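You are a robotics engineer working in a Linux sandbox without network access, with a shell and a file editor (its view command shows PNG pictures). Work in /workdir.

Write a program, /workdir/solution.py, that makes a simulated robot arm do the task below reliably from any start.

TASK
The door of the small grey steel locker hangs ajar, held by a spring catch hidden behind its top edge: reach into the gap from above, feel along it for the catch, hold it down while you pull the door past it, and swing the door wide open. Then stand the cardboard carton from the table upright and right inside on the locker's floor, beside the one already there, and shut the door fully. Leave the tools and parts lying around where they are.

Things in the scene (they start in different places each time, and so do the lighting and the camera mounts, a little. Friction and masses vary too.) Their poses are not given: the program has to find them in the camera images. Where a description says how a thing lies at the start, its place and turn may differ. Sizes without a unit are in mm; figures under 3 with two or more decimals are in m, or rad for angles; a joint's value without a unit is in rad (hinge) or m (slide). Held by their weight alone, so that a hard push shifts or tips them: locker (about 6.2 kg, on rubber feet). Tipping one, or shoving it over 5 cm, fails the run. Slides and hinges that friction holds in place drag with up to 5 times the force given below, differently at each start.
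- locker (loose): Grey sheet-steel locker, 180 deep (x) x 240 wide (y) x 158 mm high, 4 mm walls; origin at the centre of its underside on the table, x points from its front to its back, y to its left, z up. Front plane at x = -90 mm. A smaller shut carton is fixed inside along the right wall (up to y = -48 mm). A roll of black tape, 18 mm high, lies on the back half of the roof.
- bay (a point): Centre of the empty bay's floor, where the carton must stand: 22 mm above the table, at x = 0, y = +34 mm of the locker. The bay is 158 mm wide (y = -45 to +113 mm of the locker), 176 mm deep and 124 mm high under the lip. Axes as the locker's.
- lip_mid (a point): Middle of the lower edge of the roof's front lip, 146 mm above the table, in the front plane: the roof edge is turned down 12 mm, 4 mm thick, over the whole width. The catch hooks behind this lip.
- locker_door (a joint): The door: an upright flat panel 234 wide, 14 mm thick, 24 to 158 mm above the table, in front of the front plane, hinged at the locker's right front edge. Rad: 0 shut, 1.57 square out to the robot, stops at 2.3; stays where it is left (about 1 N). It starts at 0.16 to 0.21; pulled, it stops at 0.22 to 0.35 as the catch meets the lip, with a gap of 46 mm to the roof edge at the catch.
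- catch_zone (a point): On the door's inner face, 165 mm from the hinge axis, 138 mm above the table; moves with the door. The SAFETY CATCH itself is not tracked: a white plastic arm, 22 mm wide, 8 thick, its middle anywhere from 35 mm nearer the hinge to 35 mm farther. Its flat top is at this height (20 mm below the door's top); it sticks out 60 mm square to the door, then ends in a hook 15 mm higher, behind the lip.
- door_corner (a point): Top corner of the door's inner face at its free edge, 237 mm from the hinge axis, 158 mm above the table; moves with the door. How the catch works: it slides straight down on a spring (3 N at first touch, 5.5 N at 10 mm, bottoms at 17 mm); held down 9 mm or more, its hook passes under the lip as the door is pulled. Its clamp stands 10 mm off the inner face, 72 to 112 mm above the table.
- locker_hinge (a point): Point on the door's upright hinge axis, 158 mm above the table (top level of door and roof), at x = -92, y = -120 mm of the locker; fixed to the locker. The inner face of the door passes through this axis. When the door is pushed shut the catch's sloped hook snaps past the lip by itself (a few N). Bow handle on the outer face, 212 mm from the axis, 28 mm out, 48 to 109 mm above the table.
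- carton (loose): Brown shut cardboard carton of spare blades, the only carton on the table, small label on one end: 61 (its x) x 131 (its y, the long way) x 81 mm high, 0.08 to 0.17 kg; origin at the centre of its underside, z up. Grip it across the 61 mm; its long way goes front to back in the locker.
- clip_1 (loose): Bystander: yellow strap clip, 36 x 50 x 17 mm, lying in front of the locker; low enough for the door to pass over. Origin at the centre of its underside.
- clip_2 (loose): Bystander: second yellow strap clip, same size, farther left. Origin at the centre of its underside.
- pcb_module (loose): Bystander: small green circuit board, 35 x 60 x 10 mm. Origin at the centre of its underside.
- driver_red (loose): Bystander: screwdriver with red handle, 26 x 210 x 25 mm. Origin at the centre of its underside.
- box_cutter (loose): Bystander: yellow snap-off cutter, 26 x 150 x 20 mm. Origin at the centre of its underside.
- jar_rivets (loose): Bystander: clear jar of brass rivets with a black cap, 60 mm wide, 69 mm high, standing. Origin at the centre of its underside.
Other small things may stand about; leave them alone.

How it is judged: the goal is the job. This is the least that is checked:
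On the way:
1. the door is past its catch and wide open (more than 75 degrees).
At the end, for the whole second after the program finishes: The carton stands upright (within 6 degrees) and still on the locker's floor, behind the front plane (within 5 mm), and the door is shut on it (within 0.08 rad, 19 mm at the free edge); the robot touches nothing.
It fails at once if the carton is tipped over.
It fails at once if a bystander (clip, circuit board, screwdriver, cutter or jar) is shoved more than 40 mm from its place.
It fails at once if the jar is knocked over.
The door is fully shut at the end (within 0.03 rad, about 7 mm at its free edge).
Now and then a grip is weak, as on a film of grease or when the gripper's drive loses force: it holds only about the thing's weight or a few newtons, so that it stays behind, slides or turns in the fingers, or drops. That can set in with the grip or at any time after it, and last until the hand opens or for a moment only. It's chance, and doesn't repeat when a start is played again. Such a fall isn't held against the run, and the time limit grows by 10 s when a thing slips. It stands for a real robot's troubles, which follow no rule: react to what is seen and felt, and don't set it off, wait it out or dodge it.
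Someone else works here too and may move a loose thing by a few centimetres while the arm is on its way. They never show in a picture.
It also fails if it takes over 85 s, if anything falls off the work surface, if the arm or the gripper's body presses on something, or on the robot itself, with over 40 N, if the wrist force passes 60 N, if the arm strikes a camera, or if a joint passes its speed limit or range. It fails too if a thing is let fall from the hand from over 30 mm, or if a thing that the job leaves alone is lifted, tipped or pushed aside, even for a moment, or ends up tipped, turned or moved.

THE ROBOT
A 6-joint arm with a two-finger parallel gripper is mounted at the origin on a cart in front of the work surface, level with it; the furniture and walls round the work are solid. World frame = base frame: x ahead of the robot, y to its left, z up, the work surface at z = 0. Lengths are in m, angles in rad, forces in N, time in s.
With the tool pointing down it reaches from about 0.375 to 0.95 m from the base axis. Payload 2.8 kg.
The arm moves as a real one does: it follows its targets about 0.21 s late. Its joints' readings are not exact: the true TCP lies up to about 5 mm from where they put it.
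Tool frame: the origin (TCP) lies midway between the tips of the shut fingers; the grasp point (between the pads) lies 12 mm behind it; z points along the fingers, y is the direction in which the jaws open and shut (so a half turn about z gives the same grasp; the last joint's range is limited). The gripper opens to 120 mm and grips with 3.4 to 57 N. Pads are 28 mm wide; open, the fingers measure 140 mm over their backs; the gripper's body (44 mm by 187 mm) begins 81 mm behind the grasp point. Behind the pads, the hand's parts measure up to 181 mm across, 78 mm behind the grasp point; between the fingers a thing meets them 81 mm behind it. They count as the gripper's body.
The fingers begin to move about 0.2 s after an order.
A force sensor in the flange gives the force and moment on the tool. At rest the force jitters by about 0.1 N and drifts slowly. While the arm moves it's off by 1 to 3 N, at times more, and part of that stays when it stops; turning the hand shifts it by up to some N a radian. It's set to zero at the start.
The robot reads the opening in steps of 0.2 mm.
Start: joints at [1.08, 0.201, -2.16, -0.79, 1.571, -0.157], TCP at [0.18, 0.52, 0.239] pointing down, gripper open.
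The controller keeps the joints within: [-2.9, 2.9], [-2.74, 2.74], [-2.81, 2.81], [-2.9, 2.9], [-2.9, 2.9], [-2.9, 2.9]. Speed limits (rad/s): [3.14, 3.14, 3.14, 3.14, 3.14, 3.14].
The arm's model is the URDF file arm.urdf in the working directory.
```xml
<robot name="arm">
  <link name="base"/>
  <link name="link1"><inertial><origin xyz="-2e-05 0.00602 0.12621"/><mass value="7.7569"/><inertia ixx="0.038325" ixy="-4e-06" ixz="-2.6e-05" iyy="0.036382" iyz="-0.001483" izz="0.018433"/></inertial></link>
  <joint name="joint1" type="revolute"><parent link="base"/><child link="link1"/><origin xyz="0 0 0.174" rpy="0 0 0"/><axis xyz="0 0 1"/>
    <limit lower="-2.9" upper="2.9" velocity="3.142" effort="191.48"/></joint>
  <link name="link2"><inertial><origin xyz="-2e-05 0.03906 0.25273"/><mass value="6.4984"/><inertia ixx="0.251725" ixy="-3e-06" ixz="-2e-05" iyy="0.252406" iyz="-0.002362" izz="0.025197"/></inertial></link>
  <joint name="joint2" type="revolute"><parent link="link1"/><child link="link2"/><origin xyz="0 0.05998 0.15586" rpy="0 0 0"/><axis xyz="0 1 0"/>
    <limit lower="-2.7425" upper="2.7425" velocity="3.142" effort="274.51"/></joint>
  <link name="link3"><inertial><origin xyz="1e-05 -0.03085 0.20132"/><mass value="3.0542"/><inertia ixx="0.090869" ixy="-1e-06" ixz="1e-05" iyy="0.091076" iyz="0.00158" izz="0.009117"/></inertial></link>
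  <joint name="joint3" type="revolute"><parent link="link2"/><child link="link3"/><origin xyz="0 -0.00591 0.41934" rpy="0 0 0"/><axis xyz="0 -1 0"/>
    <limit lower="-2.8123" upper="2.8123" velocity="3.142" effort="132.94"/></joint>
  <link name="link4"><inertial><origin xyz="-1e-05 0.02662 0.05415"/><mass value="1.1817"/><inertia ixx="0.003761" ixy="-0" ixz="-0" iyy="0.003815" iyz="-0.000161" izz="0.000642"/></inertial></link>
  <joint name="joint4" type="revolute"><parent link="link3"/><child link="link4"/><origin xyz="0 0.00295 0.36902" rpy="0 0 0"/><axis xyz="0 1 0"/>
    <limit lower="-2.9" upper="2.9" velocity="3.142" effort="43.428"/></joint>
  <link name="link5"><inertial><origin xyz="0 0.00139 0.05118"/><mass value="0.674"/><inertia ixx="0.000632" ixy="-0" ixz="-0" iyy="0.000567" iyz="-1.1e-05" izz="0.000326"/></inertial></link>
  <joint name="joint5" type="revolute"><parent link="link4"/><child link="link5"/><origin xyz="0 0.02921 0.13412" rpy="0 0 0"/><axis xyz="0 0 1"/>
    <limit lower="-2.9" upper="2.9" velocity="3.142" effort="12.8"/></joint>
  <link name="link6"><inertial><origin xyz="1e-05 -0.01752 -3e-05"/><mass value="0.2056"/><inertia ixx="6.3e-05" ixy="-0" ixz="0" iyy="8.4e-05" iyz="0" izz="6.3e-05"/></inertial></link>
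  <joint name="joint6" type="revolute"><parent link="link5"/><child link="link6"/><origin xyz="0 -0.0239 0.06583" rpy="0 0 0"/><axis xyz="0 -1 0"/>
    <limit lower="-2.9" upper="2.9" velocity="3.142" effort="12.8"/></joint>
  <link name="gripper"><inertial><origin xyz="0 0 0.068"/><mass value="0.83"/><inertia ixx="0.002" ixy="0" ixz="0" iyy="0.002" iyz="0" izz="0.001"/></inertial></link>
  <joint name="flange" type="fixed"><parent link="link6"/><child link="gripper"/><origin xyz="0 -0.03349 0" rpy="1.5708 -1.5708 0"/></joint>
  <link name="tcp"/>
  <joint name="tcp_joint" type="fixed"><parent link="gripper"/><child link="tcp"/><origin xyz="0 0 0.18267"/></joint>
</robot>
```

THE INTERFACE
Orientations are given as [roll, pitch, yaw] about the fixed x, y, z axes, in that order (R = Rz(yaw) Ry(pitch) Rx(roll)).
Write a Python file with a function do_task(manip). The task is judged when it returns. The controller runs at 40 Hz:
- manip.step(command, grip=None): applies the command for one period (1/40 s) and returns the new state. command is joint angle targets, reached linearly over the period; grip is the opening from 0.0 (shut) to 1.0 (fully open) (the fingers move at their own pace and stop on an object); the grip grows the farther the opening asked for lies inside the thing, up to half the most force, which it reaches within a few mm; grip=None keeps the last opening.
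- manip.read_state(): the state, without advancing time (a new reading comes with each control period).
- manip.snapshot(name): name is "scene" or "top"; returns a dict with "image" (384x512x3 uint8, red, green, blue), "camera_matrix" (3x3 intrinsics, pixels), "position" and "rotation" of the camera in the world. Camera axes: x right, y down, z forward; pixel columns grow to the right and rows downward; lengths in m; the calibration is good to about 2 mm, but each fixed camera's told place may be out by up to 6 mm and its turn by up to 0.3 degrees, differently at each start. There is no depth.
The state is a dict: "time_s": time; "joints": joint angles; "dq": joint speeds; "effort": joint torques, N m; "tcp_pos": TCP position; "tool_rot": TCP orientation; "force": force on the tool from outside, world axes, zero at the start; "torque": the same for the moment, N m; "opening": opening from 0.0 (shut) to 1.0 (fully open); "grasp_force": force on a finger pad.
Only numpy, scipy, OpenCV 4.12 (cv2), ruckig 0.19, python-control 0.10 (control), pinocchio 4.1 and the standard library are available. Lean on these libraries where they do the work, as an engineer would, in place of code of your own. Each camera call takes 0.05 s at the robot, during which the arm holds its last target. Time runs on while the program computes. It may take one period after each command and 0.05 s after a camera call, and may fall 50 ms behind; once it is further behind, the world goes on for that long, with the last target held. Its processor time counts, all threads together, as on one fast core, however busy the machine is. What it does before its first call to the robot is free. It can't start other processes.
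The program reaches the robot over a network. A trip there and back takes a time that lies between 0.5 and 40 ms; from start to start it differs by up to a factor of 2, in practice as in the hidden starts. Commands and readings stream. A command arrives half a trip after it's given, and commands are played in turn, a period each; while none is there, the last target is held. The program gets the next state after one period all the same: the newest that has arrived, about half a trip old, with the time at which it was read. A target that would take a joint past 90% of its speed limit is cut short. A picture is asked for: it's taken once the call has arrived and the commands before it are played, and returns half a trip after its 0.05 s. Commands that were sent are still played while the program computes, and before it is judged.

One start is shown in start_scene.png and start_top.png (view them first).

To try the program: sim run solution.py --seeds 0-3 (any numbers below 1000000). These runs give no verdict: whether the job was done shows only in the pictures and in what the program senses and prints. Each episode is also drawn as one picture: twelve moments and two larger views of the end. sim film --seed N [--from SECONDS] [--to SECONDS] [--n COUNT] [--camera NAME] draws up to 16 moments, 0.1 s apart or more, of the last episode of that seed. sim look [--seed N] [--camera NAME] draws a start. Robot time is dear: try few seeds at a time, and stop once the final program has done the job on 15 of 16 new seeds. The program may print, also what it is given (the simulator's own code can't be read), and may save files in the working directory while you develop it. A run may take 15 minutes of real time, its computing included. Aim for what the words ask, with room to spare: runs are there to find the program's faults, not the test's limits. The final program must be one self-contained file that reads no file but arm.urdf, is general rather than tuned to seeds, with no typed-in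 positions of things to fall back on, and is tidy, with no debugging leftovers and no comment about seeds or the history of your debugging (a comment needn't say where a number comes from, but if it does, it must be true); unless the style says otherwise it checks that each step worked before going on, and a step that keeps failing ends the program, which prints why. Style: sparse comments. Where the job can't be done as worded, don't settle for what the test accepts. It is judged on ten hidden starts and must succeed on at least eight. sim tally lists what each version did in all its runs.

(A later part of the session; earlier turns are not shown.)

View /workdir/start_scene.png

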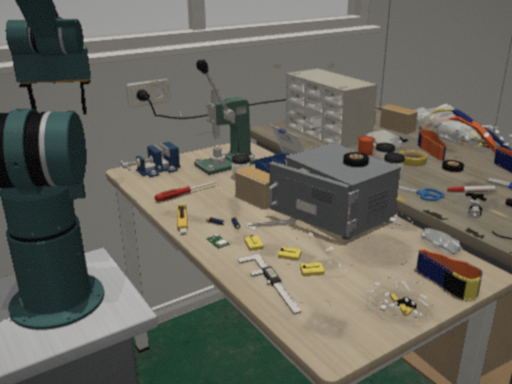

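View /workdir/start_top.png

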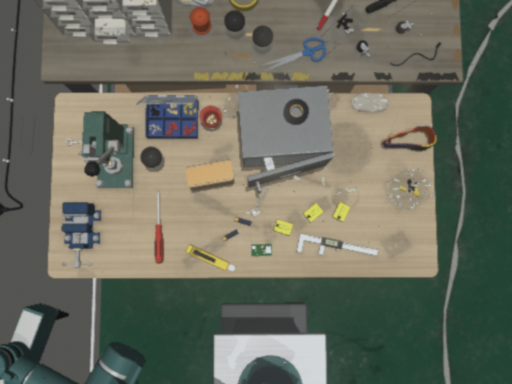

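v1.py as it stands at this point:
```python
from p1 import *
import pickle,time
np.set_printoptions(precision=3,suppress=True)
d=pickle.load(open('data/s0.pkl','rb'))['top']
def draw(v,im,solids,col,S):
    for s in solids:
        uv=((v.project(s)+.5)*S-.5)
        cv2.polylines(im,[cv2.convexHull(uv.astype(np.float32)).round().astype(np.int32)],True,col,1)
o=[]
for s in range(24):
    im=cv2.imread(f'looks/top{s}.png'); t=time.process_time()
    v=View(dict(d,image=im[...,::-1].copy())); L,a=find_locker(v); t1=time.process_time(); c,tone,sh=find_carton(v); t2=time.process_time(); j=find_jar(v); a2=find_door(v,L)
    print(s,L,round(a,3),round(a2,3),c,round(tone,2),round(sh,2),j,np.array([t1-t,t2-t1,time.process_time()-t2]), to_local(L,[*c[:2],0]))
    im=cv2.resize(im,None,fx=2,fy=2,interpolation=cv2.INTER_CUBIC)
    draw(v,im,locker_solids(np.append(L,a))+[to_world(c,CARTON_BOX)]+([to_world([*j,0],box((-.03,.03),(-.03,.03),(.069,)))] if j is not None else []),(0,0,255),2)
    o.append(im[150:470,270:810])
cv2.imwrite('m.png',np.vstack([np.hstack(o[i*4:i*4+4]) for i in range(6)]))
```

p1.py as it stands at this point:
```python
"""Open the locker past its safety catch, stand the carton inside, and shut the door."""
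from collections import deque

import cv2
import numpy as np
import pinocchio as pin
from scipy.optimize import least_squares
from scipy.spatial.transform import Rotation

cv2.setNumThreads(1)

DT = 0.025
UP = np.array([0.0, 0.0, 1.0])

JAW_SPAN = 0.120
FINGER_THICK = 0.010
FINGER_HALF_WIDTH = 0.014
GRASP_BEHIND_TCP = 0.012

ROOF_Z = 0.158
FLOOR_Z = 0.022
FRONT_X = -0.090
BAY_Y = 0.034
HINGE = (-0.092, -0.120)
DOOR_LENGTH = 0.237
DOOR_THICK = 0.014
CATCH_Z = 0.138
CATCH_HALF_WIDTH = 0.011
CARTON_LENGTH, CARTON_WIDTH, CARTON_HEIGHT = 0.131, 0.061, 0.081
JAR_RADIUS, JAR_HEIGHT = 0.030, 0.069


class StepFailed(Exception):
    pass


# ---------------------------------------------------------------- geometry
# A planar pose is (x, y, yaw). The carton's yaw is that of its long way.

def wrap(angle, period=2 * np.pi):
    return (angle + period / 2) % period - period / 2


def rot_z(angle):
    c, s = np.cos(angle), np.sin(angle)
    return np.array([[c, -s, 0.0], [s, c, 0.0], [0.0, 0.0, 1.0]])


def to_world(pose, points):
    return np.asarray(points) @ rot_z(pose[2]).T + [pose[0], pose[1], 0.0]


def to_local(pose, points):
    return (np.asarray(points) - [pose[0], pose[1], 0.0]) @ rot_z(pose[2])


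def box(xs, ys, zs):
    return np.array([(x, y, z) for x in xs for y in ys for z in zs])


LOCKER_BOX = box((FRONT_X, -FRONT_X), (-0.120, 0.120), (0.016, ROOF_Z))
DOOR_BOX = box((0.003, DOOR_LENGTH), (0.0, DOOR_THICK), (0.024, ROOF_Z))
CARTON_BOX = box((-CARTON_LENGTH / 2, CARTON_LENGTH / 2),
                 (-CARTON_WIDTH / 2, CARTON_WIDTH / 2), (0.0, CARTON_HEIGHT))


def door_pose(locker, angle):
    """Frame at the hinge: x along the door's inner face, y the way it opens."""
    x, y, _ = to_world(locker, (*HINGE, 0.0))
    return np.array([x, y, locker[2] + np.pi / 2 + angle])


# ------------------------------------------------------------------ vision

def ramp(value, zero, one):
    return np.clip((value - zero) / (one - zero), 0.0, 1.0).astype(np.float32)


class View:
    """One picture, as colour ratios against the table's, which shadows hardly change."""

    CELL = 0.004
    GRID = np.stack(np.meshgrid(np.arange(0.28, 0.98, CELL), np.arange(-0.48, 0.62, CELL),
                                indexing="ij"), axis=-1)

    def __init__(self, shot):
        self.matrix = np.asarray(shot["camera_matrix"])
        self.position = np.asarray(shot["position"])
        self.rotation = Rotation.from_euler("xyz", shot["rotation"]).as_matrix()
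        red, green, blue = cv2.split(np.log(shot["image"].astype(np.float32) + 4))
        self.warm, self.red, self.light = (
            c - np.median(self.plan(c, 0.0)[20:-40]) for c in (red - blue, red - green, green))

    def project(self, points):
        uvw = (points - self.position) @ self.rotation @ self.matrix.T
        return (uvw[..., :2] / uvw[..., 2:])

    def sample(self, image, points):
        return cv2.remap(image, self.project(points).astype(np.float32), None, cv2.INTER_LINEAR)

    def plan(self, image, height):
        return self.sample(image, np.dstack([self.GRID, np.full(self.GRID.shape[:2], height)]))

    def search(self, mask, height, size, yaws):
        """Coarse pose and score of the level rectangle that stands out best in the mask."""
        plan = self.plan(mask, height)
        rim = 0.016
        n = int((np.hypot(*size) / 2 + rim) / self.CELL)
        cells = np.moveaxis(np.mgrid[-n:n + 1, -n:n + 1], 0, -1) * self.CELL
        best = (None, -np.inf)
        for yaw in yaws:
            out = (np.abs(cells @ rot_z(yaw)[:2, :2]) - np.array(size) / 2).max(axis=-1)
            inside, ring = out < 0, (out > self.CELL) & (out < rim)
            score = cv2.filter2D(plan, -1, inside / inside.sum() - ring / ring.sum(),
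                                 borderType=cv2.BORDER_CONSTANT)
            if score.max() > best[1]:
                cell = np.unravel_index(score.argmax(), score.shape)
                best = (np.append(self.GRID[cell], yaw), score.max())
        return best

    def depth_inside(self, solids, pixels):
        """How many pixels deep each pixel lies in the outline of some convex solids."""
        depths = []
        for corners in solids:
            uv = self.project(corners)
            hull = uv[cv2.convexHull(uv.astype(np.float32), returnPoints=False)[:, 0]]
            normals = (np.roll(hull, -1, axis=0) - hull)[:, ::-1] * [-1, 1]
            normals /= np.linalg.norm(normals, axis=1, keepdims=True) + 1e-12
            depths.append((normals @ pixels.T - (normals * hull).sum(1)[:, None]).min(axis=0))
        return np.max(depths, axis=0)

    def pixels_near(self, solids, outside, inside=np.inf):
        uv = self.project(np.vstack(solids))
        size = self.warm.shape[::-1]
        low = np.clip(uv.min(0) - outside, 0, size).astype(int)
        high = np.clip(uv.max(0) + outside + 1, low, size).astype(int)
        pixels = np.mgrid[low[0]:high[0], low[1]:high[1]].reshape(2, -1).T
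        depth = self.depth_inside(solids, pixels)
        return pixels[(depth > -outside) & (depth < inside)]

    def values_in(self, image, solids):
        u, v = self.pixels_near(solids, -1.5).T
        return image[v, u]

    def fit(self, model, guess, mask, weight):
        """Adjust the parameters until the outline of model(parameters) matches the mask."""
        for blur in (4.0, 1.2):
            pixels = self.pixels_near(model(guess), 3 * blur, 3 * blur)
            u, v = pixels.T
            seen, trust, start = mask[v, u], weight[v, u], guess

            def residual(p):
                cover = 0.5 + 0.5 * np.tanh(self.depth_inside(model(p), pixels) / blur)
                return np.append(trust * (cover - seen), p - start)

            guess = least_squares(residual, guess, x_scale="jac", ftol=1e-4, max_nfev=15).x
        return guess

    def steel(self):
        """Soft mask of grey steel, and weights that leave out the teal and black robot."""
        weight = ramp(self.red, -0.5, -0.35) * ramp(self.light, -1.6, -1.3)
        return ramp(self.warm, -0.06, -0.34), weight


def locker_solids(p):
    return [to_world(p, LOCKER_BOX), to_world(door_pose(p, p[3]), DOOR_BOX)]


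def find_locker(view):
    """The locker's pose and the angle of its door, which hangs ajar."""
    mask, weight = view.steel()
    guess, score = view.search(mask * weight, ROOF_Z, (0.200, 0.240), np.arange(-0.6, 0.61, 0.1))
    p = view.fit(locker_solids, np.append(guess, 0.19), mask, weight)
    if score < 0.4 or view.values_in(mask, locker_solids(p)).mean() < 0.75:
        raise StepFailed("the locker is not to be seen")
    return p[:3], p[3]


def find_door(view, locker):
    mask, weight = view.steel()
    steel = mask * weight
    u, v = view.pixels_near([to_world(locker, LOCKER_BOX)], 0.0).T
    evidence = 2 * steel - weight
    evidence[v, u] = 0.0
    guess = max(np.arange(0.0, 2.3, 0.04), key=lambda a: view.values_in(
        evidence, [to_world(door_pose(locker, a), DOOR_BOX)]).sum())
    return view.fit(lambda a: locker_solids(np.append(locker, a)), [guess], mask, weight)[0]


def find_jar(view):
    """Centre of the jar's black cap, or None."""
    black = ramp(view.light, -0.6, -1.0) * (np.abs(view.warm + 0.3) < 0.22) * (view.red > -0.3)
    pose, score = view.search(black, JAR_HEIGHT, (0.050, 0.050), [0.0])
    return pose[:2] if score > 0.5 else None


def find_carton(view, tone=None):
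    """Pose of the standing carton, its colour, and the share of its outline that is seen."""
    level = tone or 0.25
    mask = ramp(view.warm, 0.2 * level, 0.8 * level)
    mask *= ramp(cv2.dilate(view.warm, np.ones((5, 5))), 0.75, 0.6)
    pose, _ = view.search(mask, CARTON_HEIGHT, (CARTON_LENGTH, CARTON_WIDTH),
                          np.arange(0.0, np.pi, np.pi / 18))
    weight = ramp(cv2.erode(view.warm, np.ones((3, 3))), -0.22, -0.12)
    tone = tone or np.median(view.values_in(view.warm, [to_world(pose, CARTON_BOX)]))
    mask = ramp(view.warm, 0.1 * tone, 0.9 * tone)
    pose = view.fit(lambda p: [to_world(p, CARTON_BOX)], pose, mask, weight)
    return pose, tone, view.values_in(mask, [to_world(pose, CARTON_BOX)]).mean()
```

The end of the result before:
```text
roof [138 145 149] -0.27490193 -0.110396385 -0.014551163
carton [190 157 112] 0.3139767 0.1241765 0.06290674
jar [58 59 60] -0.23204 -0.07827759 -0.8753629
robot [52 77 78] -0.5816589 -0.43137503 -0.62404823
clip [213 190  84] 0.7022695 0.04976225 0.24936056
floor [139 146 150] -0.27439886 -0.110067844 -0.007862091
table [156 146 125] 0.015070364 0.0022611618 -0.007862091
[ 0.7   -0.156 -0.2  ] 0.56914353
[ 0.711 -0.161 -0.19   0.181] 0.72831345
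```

```bash
cd /workdir; sed -i 's/ramp(self.red, -0.5, -0.35) \* ramp(self.light, -1.6, -1.3)/ramp(self.red, -0.32, -0.24)/; s/ramp(self.warm, -0.06, -0.34)/ramp(self.warm, -0.03, -0.27)/; s/ramp(view.light, -0.6, -1.0) \* (np.abs(view.warm + 0.3) < 0.22) \* (view.red > -0.3)/ramp(view.light, -0.4, -0.7) * (np.abs(view.warm + 0.27) < 0.15) * (view.red > -0.2)/; s/the teal and black robot/the teal robot/; s/np.ones((3, 3))), -0.22, -0.12/np.ones((3, 3))), -0.16, -0.08/' p1.py; OMP_NUM_THREADS=1 python3 v1.py
```

View /workdir/m.png

```text
0 [ 0.711 -0.161 -0.19 ] 0.182 0.182 [0.593 0.233 1.059] 0.32 0.91 [0.648 0.336] [0.347 0.199 0.103] [-0.19   0.364  0.   ]
1 [0.724 0.004 0.204] 0.19 0.19 [0.62  0.221 0.741] 0.36 0.92 [0.656 0.356] [0.276 0.178 0.085] [-0.058  0.234  0.   ]
2 [ 0.724 -0.143 -0.116] 0.154 0.154 [0.536 0.21  1.343] 0.35 0.88 [0.624 0.332] [0.247 0.185 0.097] [-0.228  0.33   0.   ]
3 [ 0.726 -0.131  0.06 ] 0.185 0.185 [0.619 0.138 0.689] 0.28 0.91 [0.66 0.34] [0.252 0.173 0.099] [-0.09   0.275  0.   ]
4 [ 0.692 -0.023 -0.128] 0.192 0.192 [0.601 0.27  2.627] 0.34 0.79 [0.624 0.352] [0.247 0.204 0.092] [-0.128  0.278  0.   ]
5 [ 0.722 -0.002 -0.052] 0.126 0.126 [0.557 0.227 1.389] 0.27 0.88 [0.652 0.34 ] [0.269 0.173 0.083] [-0.177  0.22   0.   ]
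6 [ 0.719 -0.129 -0.055] 0.172 0.172 [0.62  0.204 0.863] 0.25 0.91 [0.752 0.452] [0.242 0.182 0.095] [-0.117  0.327  0.   ]
7 [ 0.747 -0.052 -0.093] 0.204 0.204 [0.62  0.25  0.342] 0.33 0.9 [0.672 0.368] [0.262 0.166 0.085] [-0.155  0.29   0.   ]
8 [ 0.668 -0.109  0.155] 0.146 0.146 [0.546 0.253 2.168] 0.23 0.85 [0.616 0.296] [0.227 0.2   0.096] [-0.064  0.377  0.   ]
9 [ 0.743 -0.168  0.111] 0.143 0.143 [0.593 0.225 2.105] 0.31 0.81 [0.664 0.3  ] [0.274 0.2   0.085] [-0.106  0.407  0.   ]
10 [ 0.727 -0.069 -0.095] 0.15 0.15 [0.619 0.194 0.957] 0.33 0.86 [0.644 0.372] [0.199 0.176 0.09 ] [-0.132  0.252  0.   ]
11 [ 0.666 -0.153 -0.185] 0.192 0.192 [0.543 0.195 1.979] 0.39 0.84 [0.632 0.344] [0.231 0.169 0.074] [-0.185  0.32   0.   ]
12 [ 0.708 -0.07  -0.14 ] 0.175 0.175 [0.622 0.152 0.484] 0.32 0.92 [0.652 0.332] [0.233 0.164 0.085] [-0.116  0.208  0.   ]
13 [ 0.758 -0.058 -0.068] 0.205 0.205 [0.596 0.249 0.354] 0.31 0.87 [0.676 0.344] [0.237 0.176 0.08 ] [-0.182  0.296  0.   ]
14 [ 0.728 -0.15   0.184] 0.17 0.17 [0.521 0.218 1.929] 0.37 0.85 [0.64  0.344] [0.217 0.203 0.1  ] [-0.136  0.4    0.   ]
15 [ 0.713 -0.048 -0.16 ] 0.171 0.171 [0.535 0.206 1.403] 0.26 0.91 [0.732 0.452] [0.251 0.195 0.105] [-0.217  0.222  0.   ]
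16 [ 0.731 -0.129 -0.048] 0.139 0.139 [0.642 0.14  3.033] 0.36 0.86 [0.664 0.328] [0.217 0.183 0.096] [-0.102  0.265  0.   ]
17 [ 0.718 -0.161 -0.023] 0.197 0.197 [ 0.567  0.242 -0.048] 0.3 0.86 [0.744 0.464] [0.262 0.195 0.088] [-0.16  0.4   0.  ]
18 [ 0.714 -0.103 -0.141] 0.161 0.161 [0.54  0.199 1.544] 0.33 0.86 [0.66 0.3 ] [0.237 0.167 0.078] [-0.214  0.275  0.   ]
19 [ 0.714  0.004 -0.137] 0.137 0.137 [0.549 0.229 0.267] 0.32 0.86 [0.72  0.456] [0.241 0.17  0.091] [-0.194  0.2    0.   ]
20 [ 0.727 -0.045  0.037] 0.182 0.182 [0.603 0.193 2.257] 0.37 0.81 [0.644 0.332] [0.239 0.193 0.091] [-0.115  0.243  0.   ]
21 [ 0.674 -0.122 -0.166] 0.177 0.177 [0.561 0.213 0.946] 0.33 0.91 [0.724 0.46 ] [0.232 0.165 0.086] [-0.167  0.312  0.   ]
22 [ 0.708 -0.052  0.066] 0.135 0.135 [0.59  0.164 0.549] 0.31 0.92 [0.624 0.336] [0.218 0.155 0.076] [-0.103  0.223  0.   ]
23 [ 0.726 -0.002 -0.166] 0.168 0.168 [0.576 0.252 1.545] 0.38 0.83 [0.668 0.368] [0.213 0.191 0.085] [-0.19   0.226  0.   ]
```

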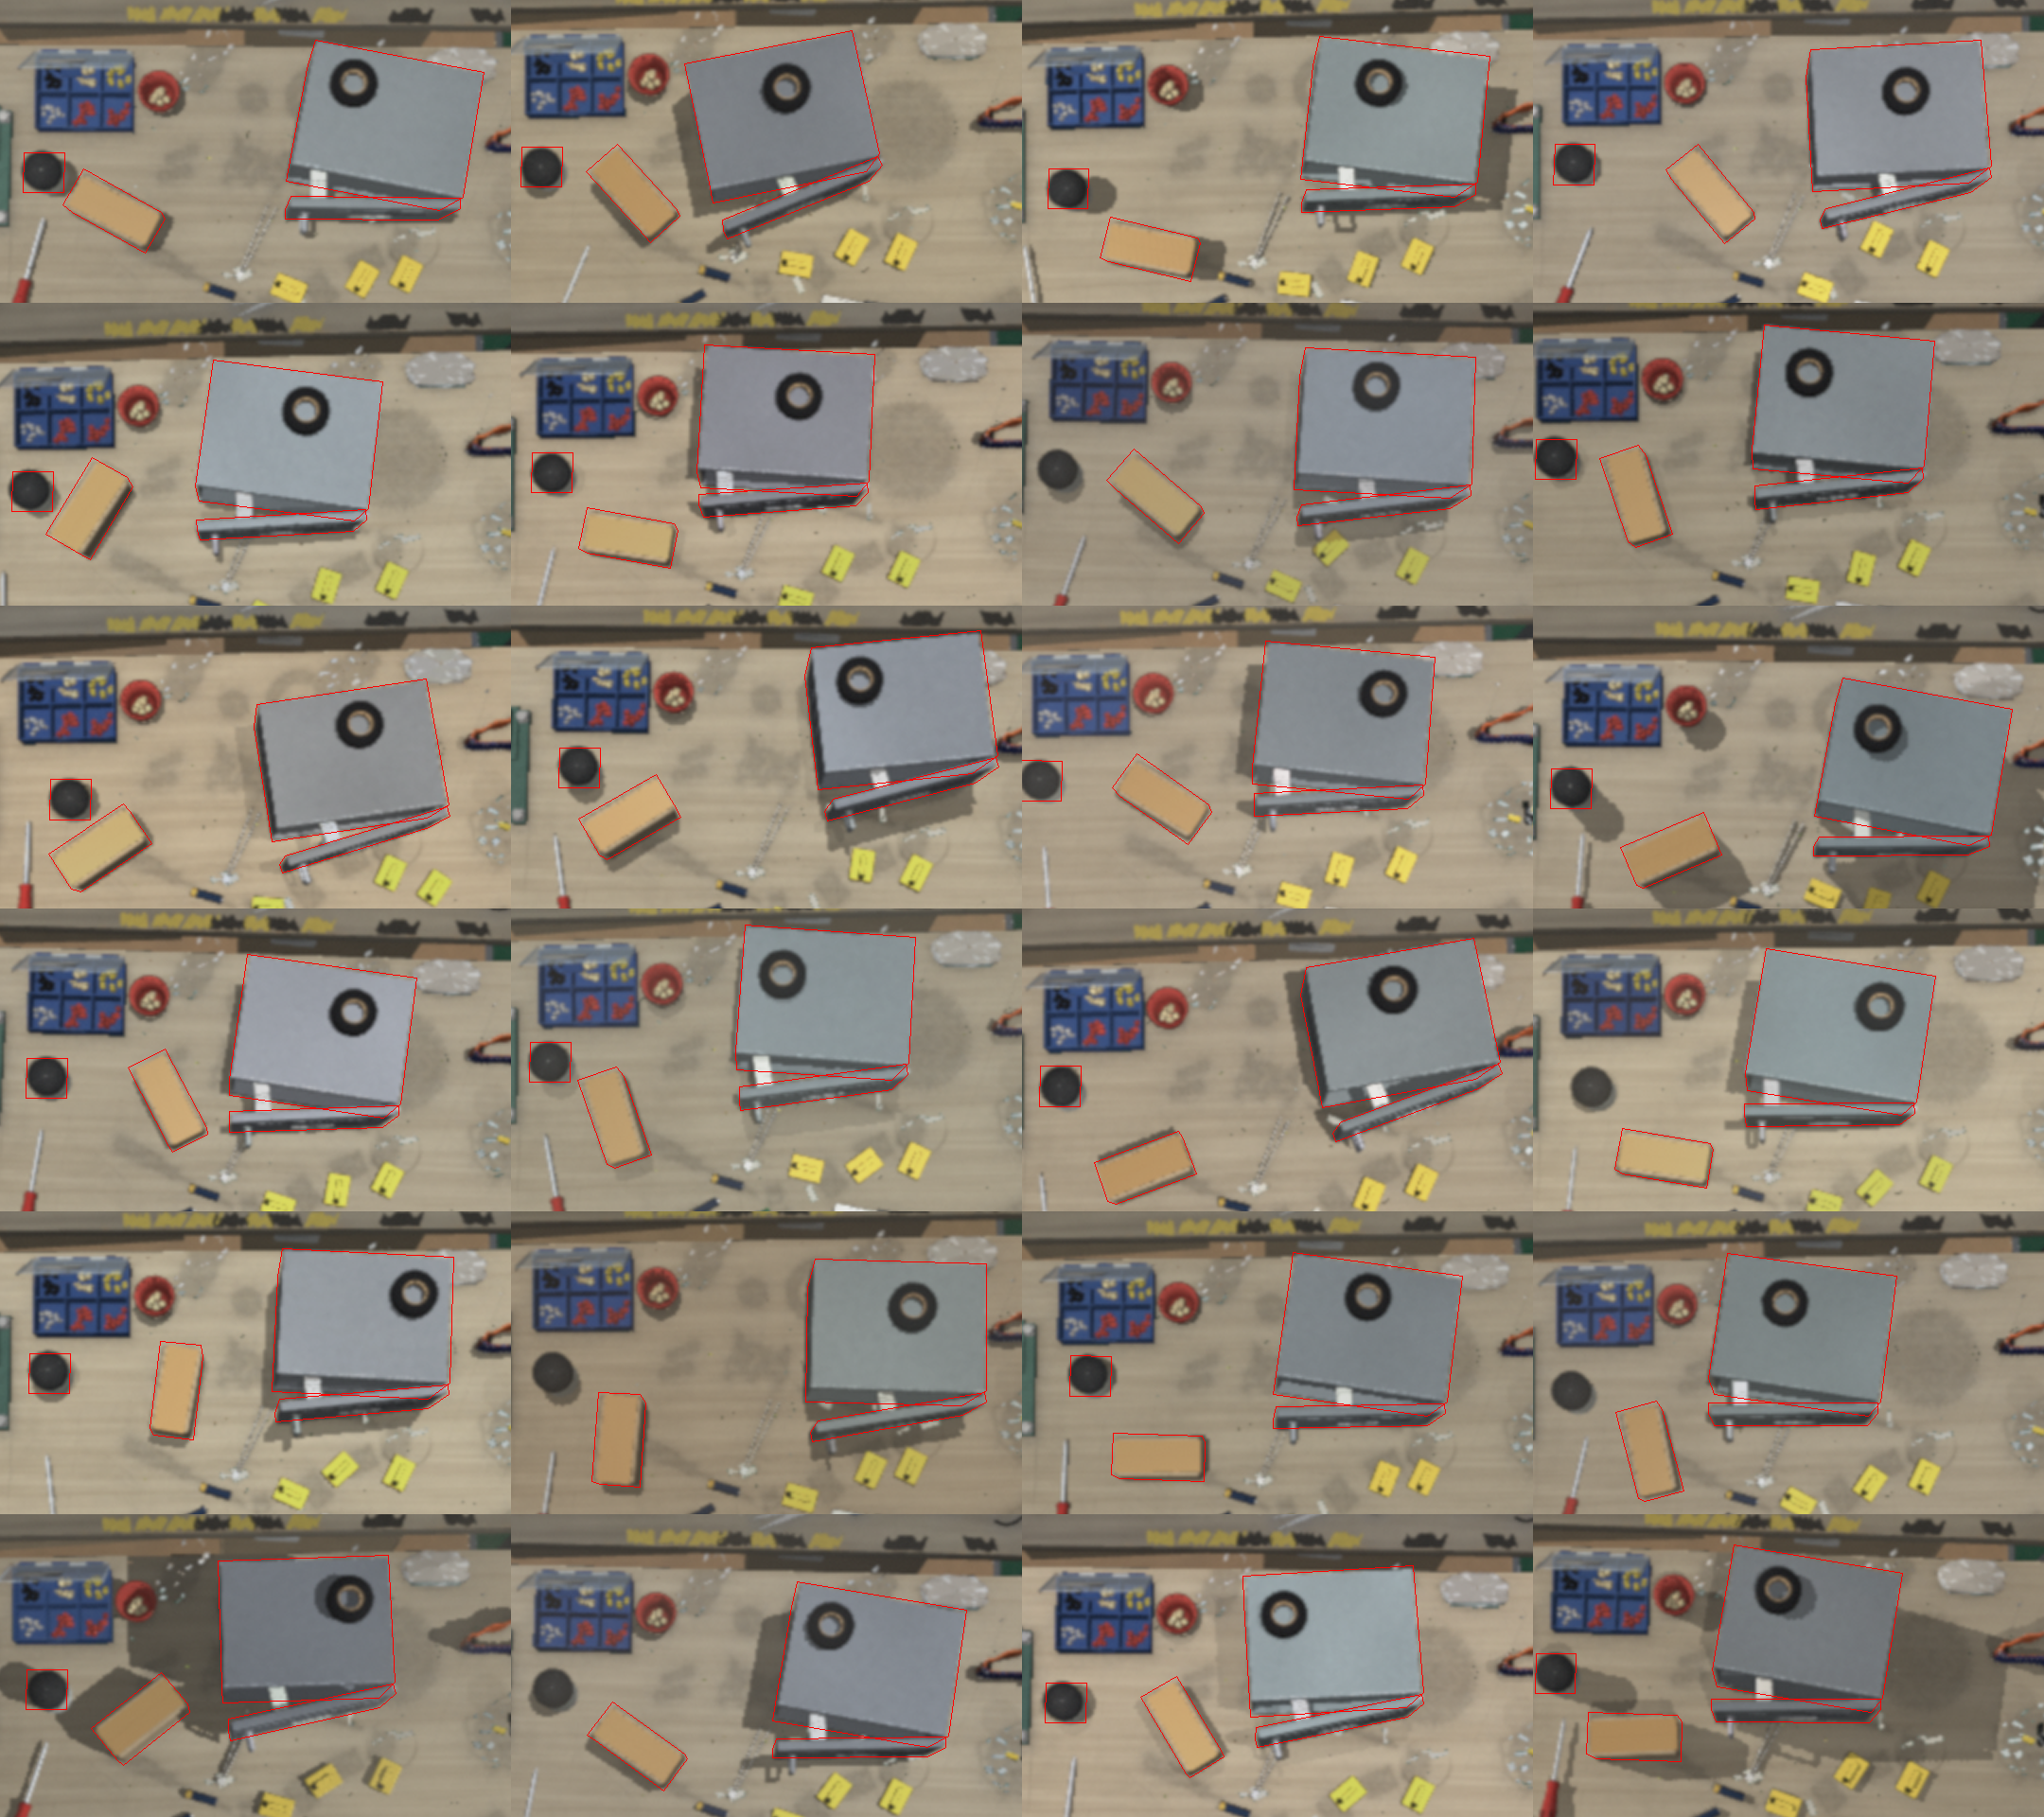

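```bash
cd /workdir; cat > e1_tail.py <<'E'

import pickle
def hand(yaw,tilt=0.): return rot_z(yaw)@Rotation.from_euler('y',-tilt).as_matrix()@np.diag([1.,-1,-1])
class A:
    def __init__(s,m):
        s.m=m; s.model=MODEL; s.data=MODEL.createData(); s.f=MODEL.getFrameId('tcp'); s.st=m.read_state(); s.q=np.array(s.st['joints']); s.log=[]
        pin.framesForwardKinematics(s.model,s.data,s.q); s.p=s.data.oMf[s.f].translation.copy(); s.yaw=s.st['tool_rot'][2]; s.g=0.;s.tilt=0
    def step(s,p,yaw,tilt):
        R=hand(yaw,tilt)
        for _ in range(3):
            J=pin.computeFrameJacobian(s.model,s.data,s.q,s.f,pin.LOCAL_WORLD_ALIGNED); pin.framesForwardKinematics(s.model,s.data,s.q);M=s.data.oMf[s.f]
            s.q=s.q+np.linalg.solve(J,np.r_[p-M.translation,pin.log3(R@M.rotation.T)])
        s.p,s.yaw,s.tilt=p,yaw,tilt; s.st=s.m.step(s.q,s.g); s.log.append(dict(s.st,cp=p,cq=s.q))
    def wait(s,T):
        for _ in range(int(T/DT)): s.step(s.p,s.yaw,s.tilt)
    def mv(s,p,yaw,T,tilt=0):
        p0,y0,t0=s.p,s.yaw,s.tilt;n=int(T/DT)
        for i in range(1,n+1):
            u=i/n;u=u**3*(10-15*u+6*u*u); s.step(p0+u*(p-p0),y0+u*(yaw-y0),t0+u*(tilt-t0))
    def touch(s,d,dist,v,thr):
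        f0=s.st['force'];p0=s.p
        for i in range(int(dist/v/DT)):
            s.step(p0+d*v*DT*i,s.yaw,s.tilt)
            if -(s.st['force']-f0)@d>thr: print('hit',s.st['time_s'],s.st['tcp_pos'],s.p); s.wait(.5); return True
        s.wait(.4); print('nohit')
MODEL=pin.buildModelFromUrdf('arm.urdf')
def do_task(m):
    shots=[m.snapshot('top')];L,a=find_locker(View(shots[0])); print(L,a)
    r=A(m); D=door_pose(L,a); X=rot_z(L[2])[:,0]
    r.mv(r.p+UP*.08,r.yaw,.7)
    r.mv(np.array([.42,-.33,.27]),-.6,2.8); r.wait(.5); shots.append(m.snapshot('scene'))
    r.mv(r.p,.9,1.3); r.wait(.5); shots.append(m.snapshot('scene'))
    yaw=L[2]-np.pi/2
    r.mv(to_world(L,(-.075,.1,.18)),yaw,2.2); r.wait(.6)
    r.touch(-UP,.035,.01,4)
    r.mv(r.p+UP*.012,yaw,.4)
    p=to_world(L,(-.113,.11,r.p[2])); r.mv(p,yaw,.6); r.wait(.4)
    if not r.touch(-UP,.02,.02,4):
        r.touch(X,.025,.01,4); shots.append(m.snapshot('scene'))
        r.mv(r.p-X*.012,yaw+.25,.6); r.wait(.4)
        r.touch(rot_z(D[2]+.06)[:,1],.06,.015,8); shots+= [m.snapshot('scene'),m.snapshot('top')]
    pickle.dump((r.log,shots,L),open('data/e1.pkl','wb'))
E
cat p1.py e1_tail.py > e1.py; sim run e1.py --seeds 1; cat > pl.py <<'E'
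import pickle,numpy as np,cv2,matplotlib; matplotlib.use('Agg'); import matplotlib.pyplot as P
from p1 import *
log,shots,L=pickle.load(open('data/e1.pkl','rb'))
g=lambda k:np.array([l[k] for l in log]);t=g('time_s')
f,a=P.subplots(5,1,figsize=(18,14),sharex=True)
a[0].plot(t,g('force'));a[1].plot(t,1e3*(g('tcp_pos')-g('cp')));a[1].set_ylim(-10,10);a[2].plot(t,to_local(L,g('tcp_pos'))*[-1,1,1]);a[2].plot(t,to_local(L,g('cp'))*[-1,1,1],':');a[2].set_ylim(.06,.2);a[3].plot(t,g('torque'));a[4].plot(t,g('opening'))
for x in a:x.grid()
P.tight_layout();P.savefig('m.png',dpi=90)
cv2.imwrite('m2.png',cv2.resize(np.vstack([np.hstack([shots[i]['image'] for i in r]) for r in ((1,2),(-2,-1))])[...,::-1],None,fx=2,fy=2,interpolation=cv2.INTER_CUBIC))
E
python3 pl.py
```

View /workdir/m.png

View /workdir/m2.png

```text
seed 1: ran (23.73 s)
  peaks (forces smoothed over 0.04 s; joint_speed as a share of its limit): {'wrist_N': 34.52, 'joint_speed': 0.82}
  printed:
    [ 0.6869392  -0.01720404  0.1847309 ] 0.179157445561036
    hit 11.45 [0.59494564 0.06734532 0.15600636] [0.59484707 0.06731838 0.15325   ]
    nohit
    hit 16.425 [0.56939004 0.07272972 0.14561475] [0.5721218 0.073245  0.14575  ]
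    hit 21.775 [0.51246318 0.04894697 0.14600425] [0.50871248 0.04775051 0.14575   ]
seed 1 drawn, picture: /workdir/pics/film_2_1.png
1 run
```

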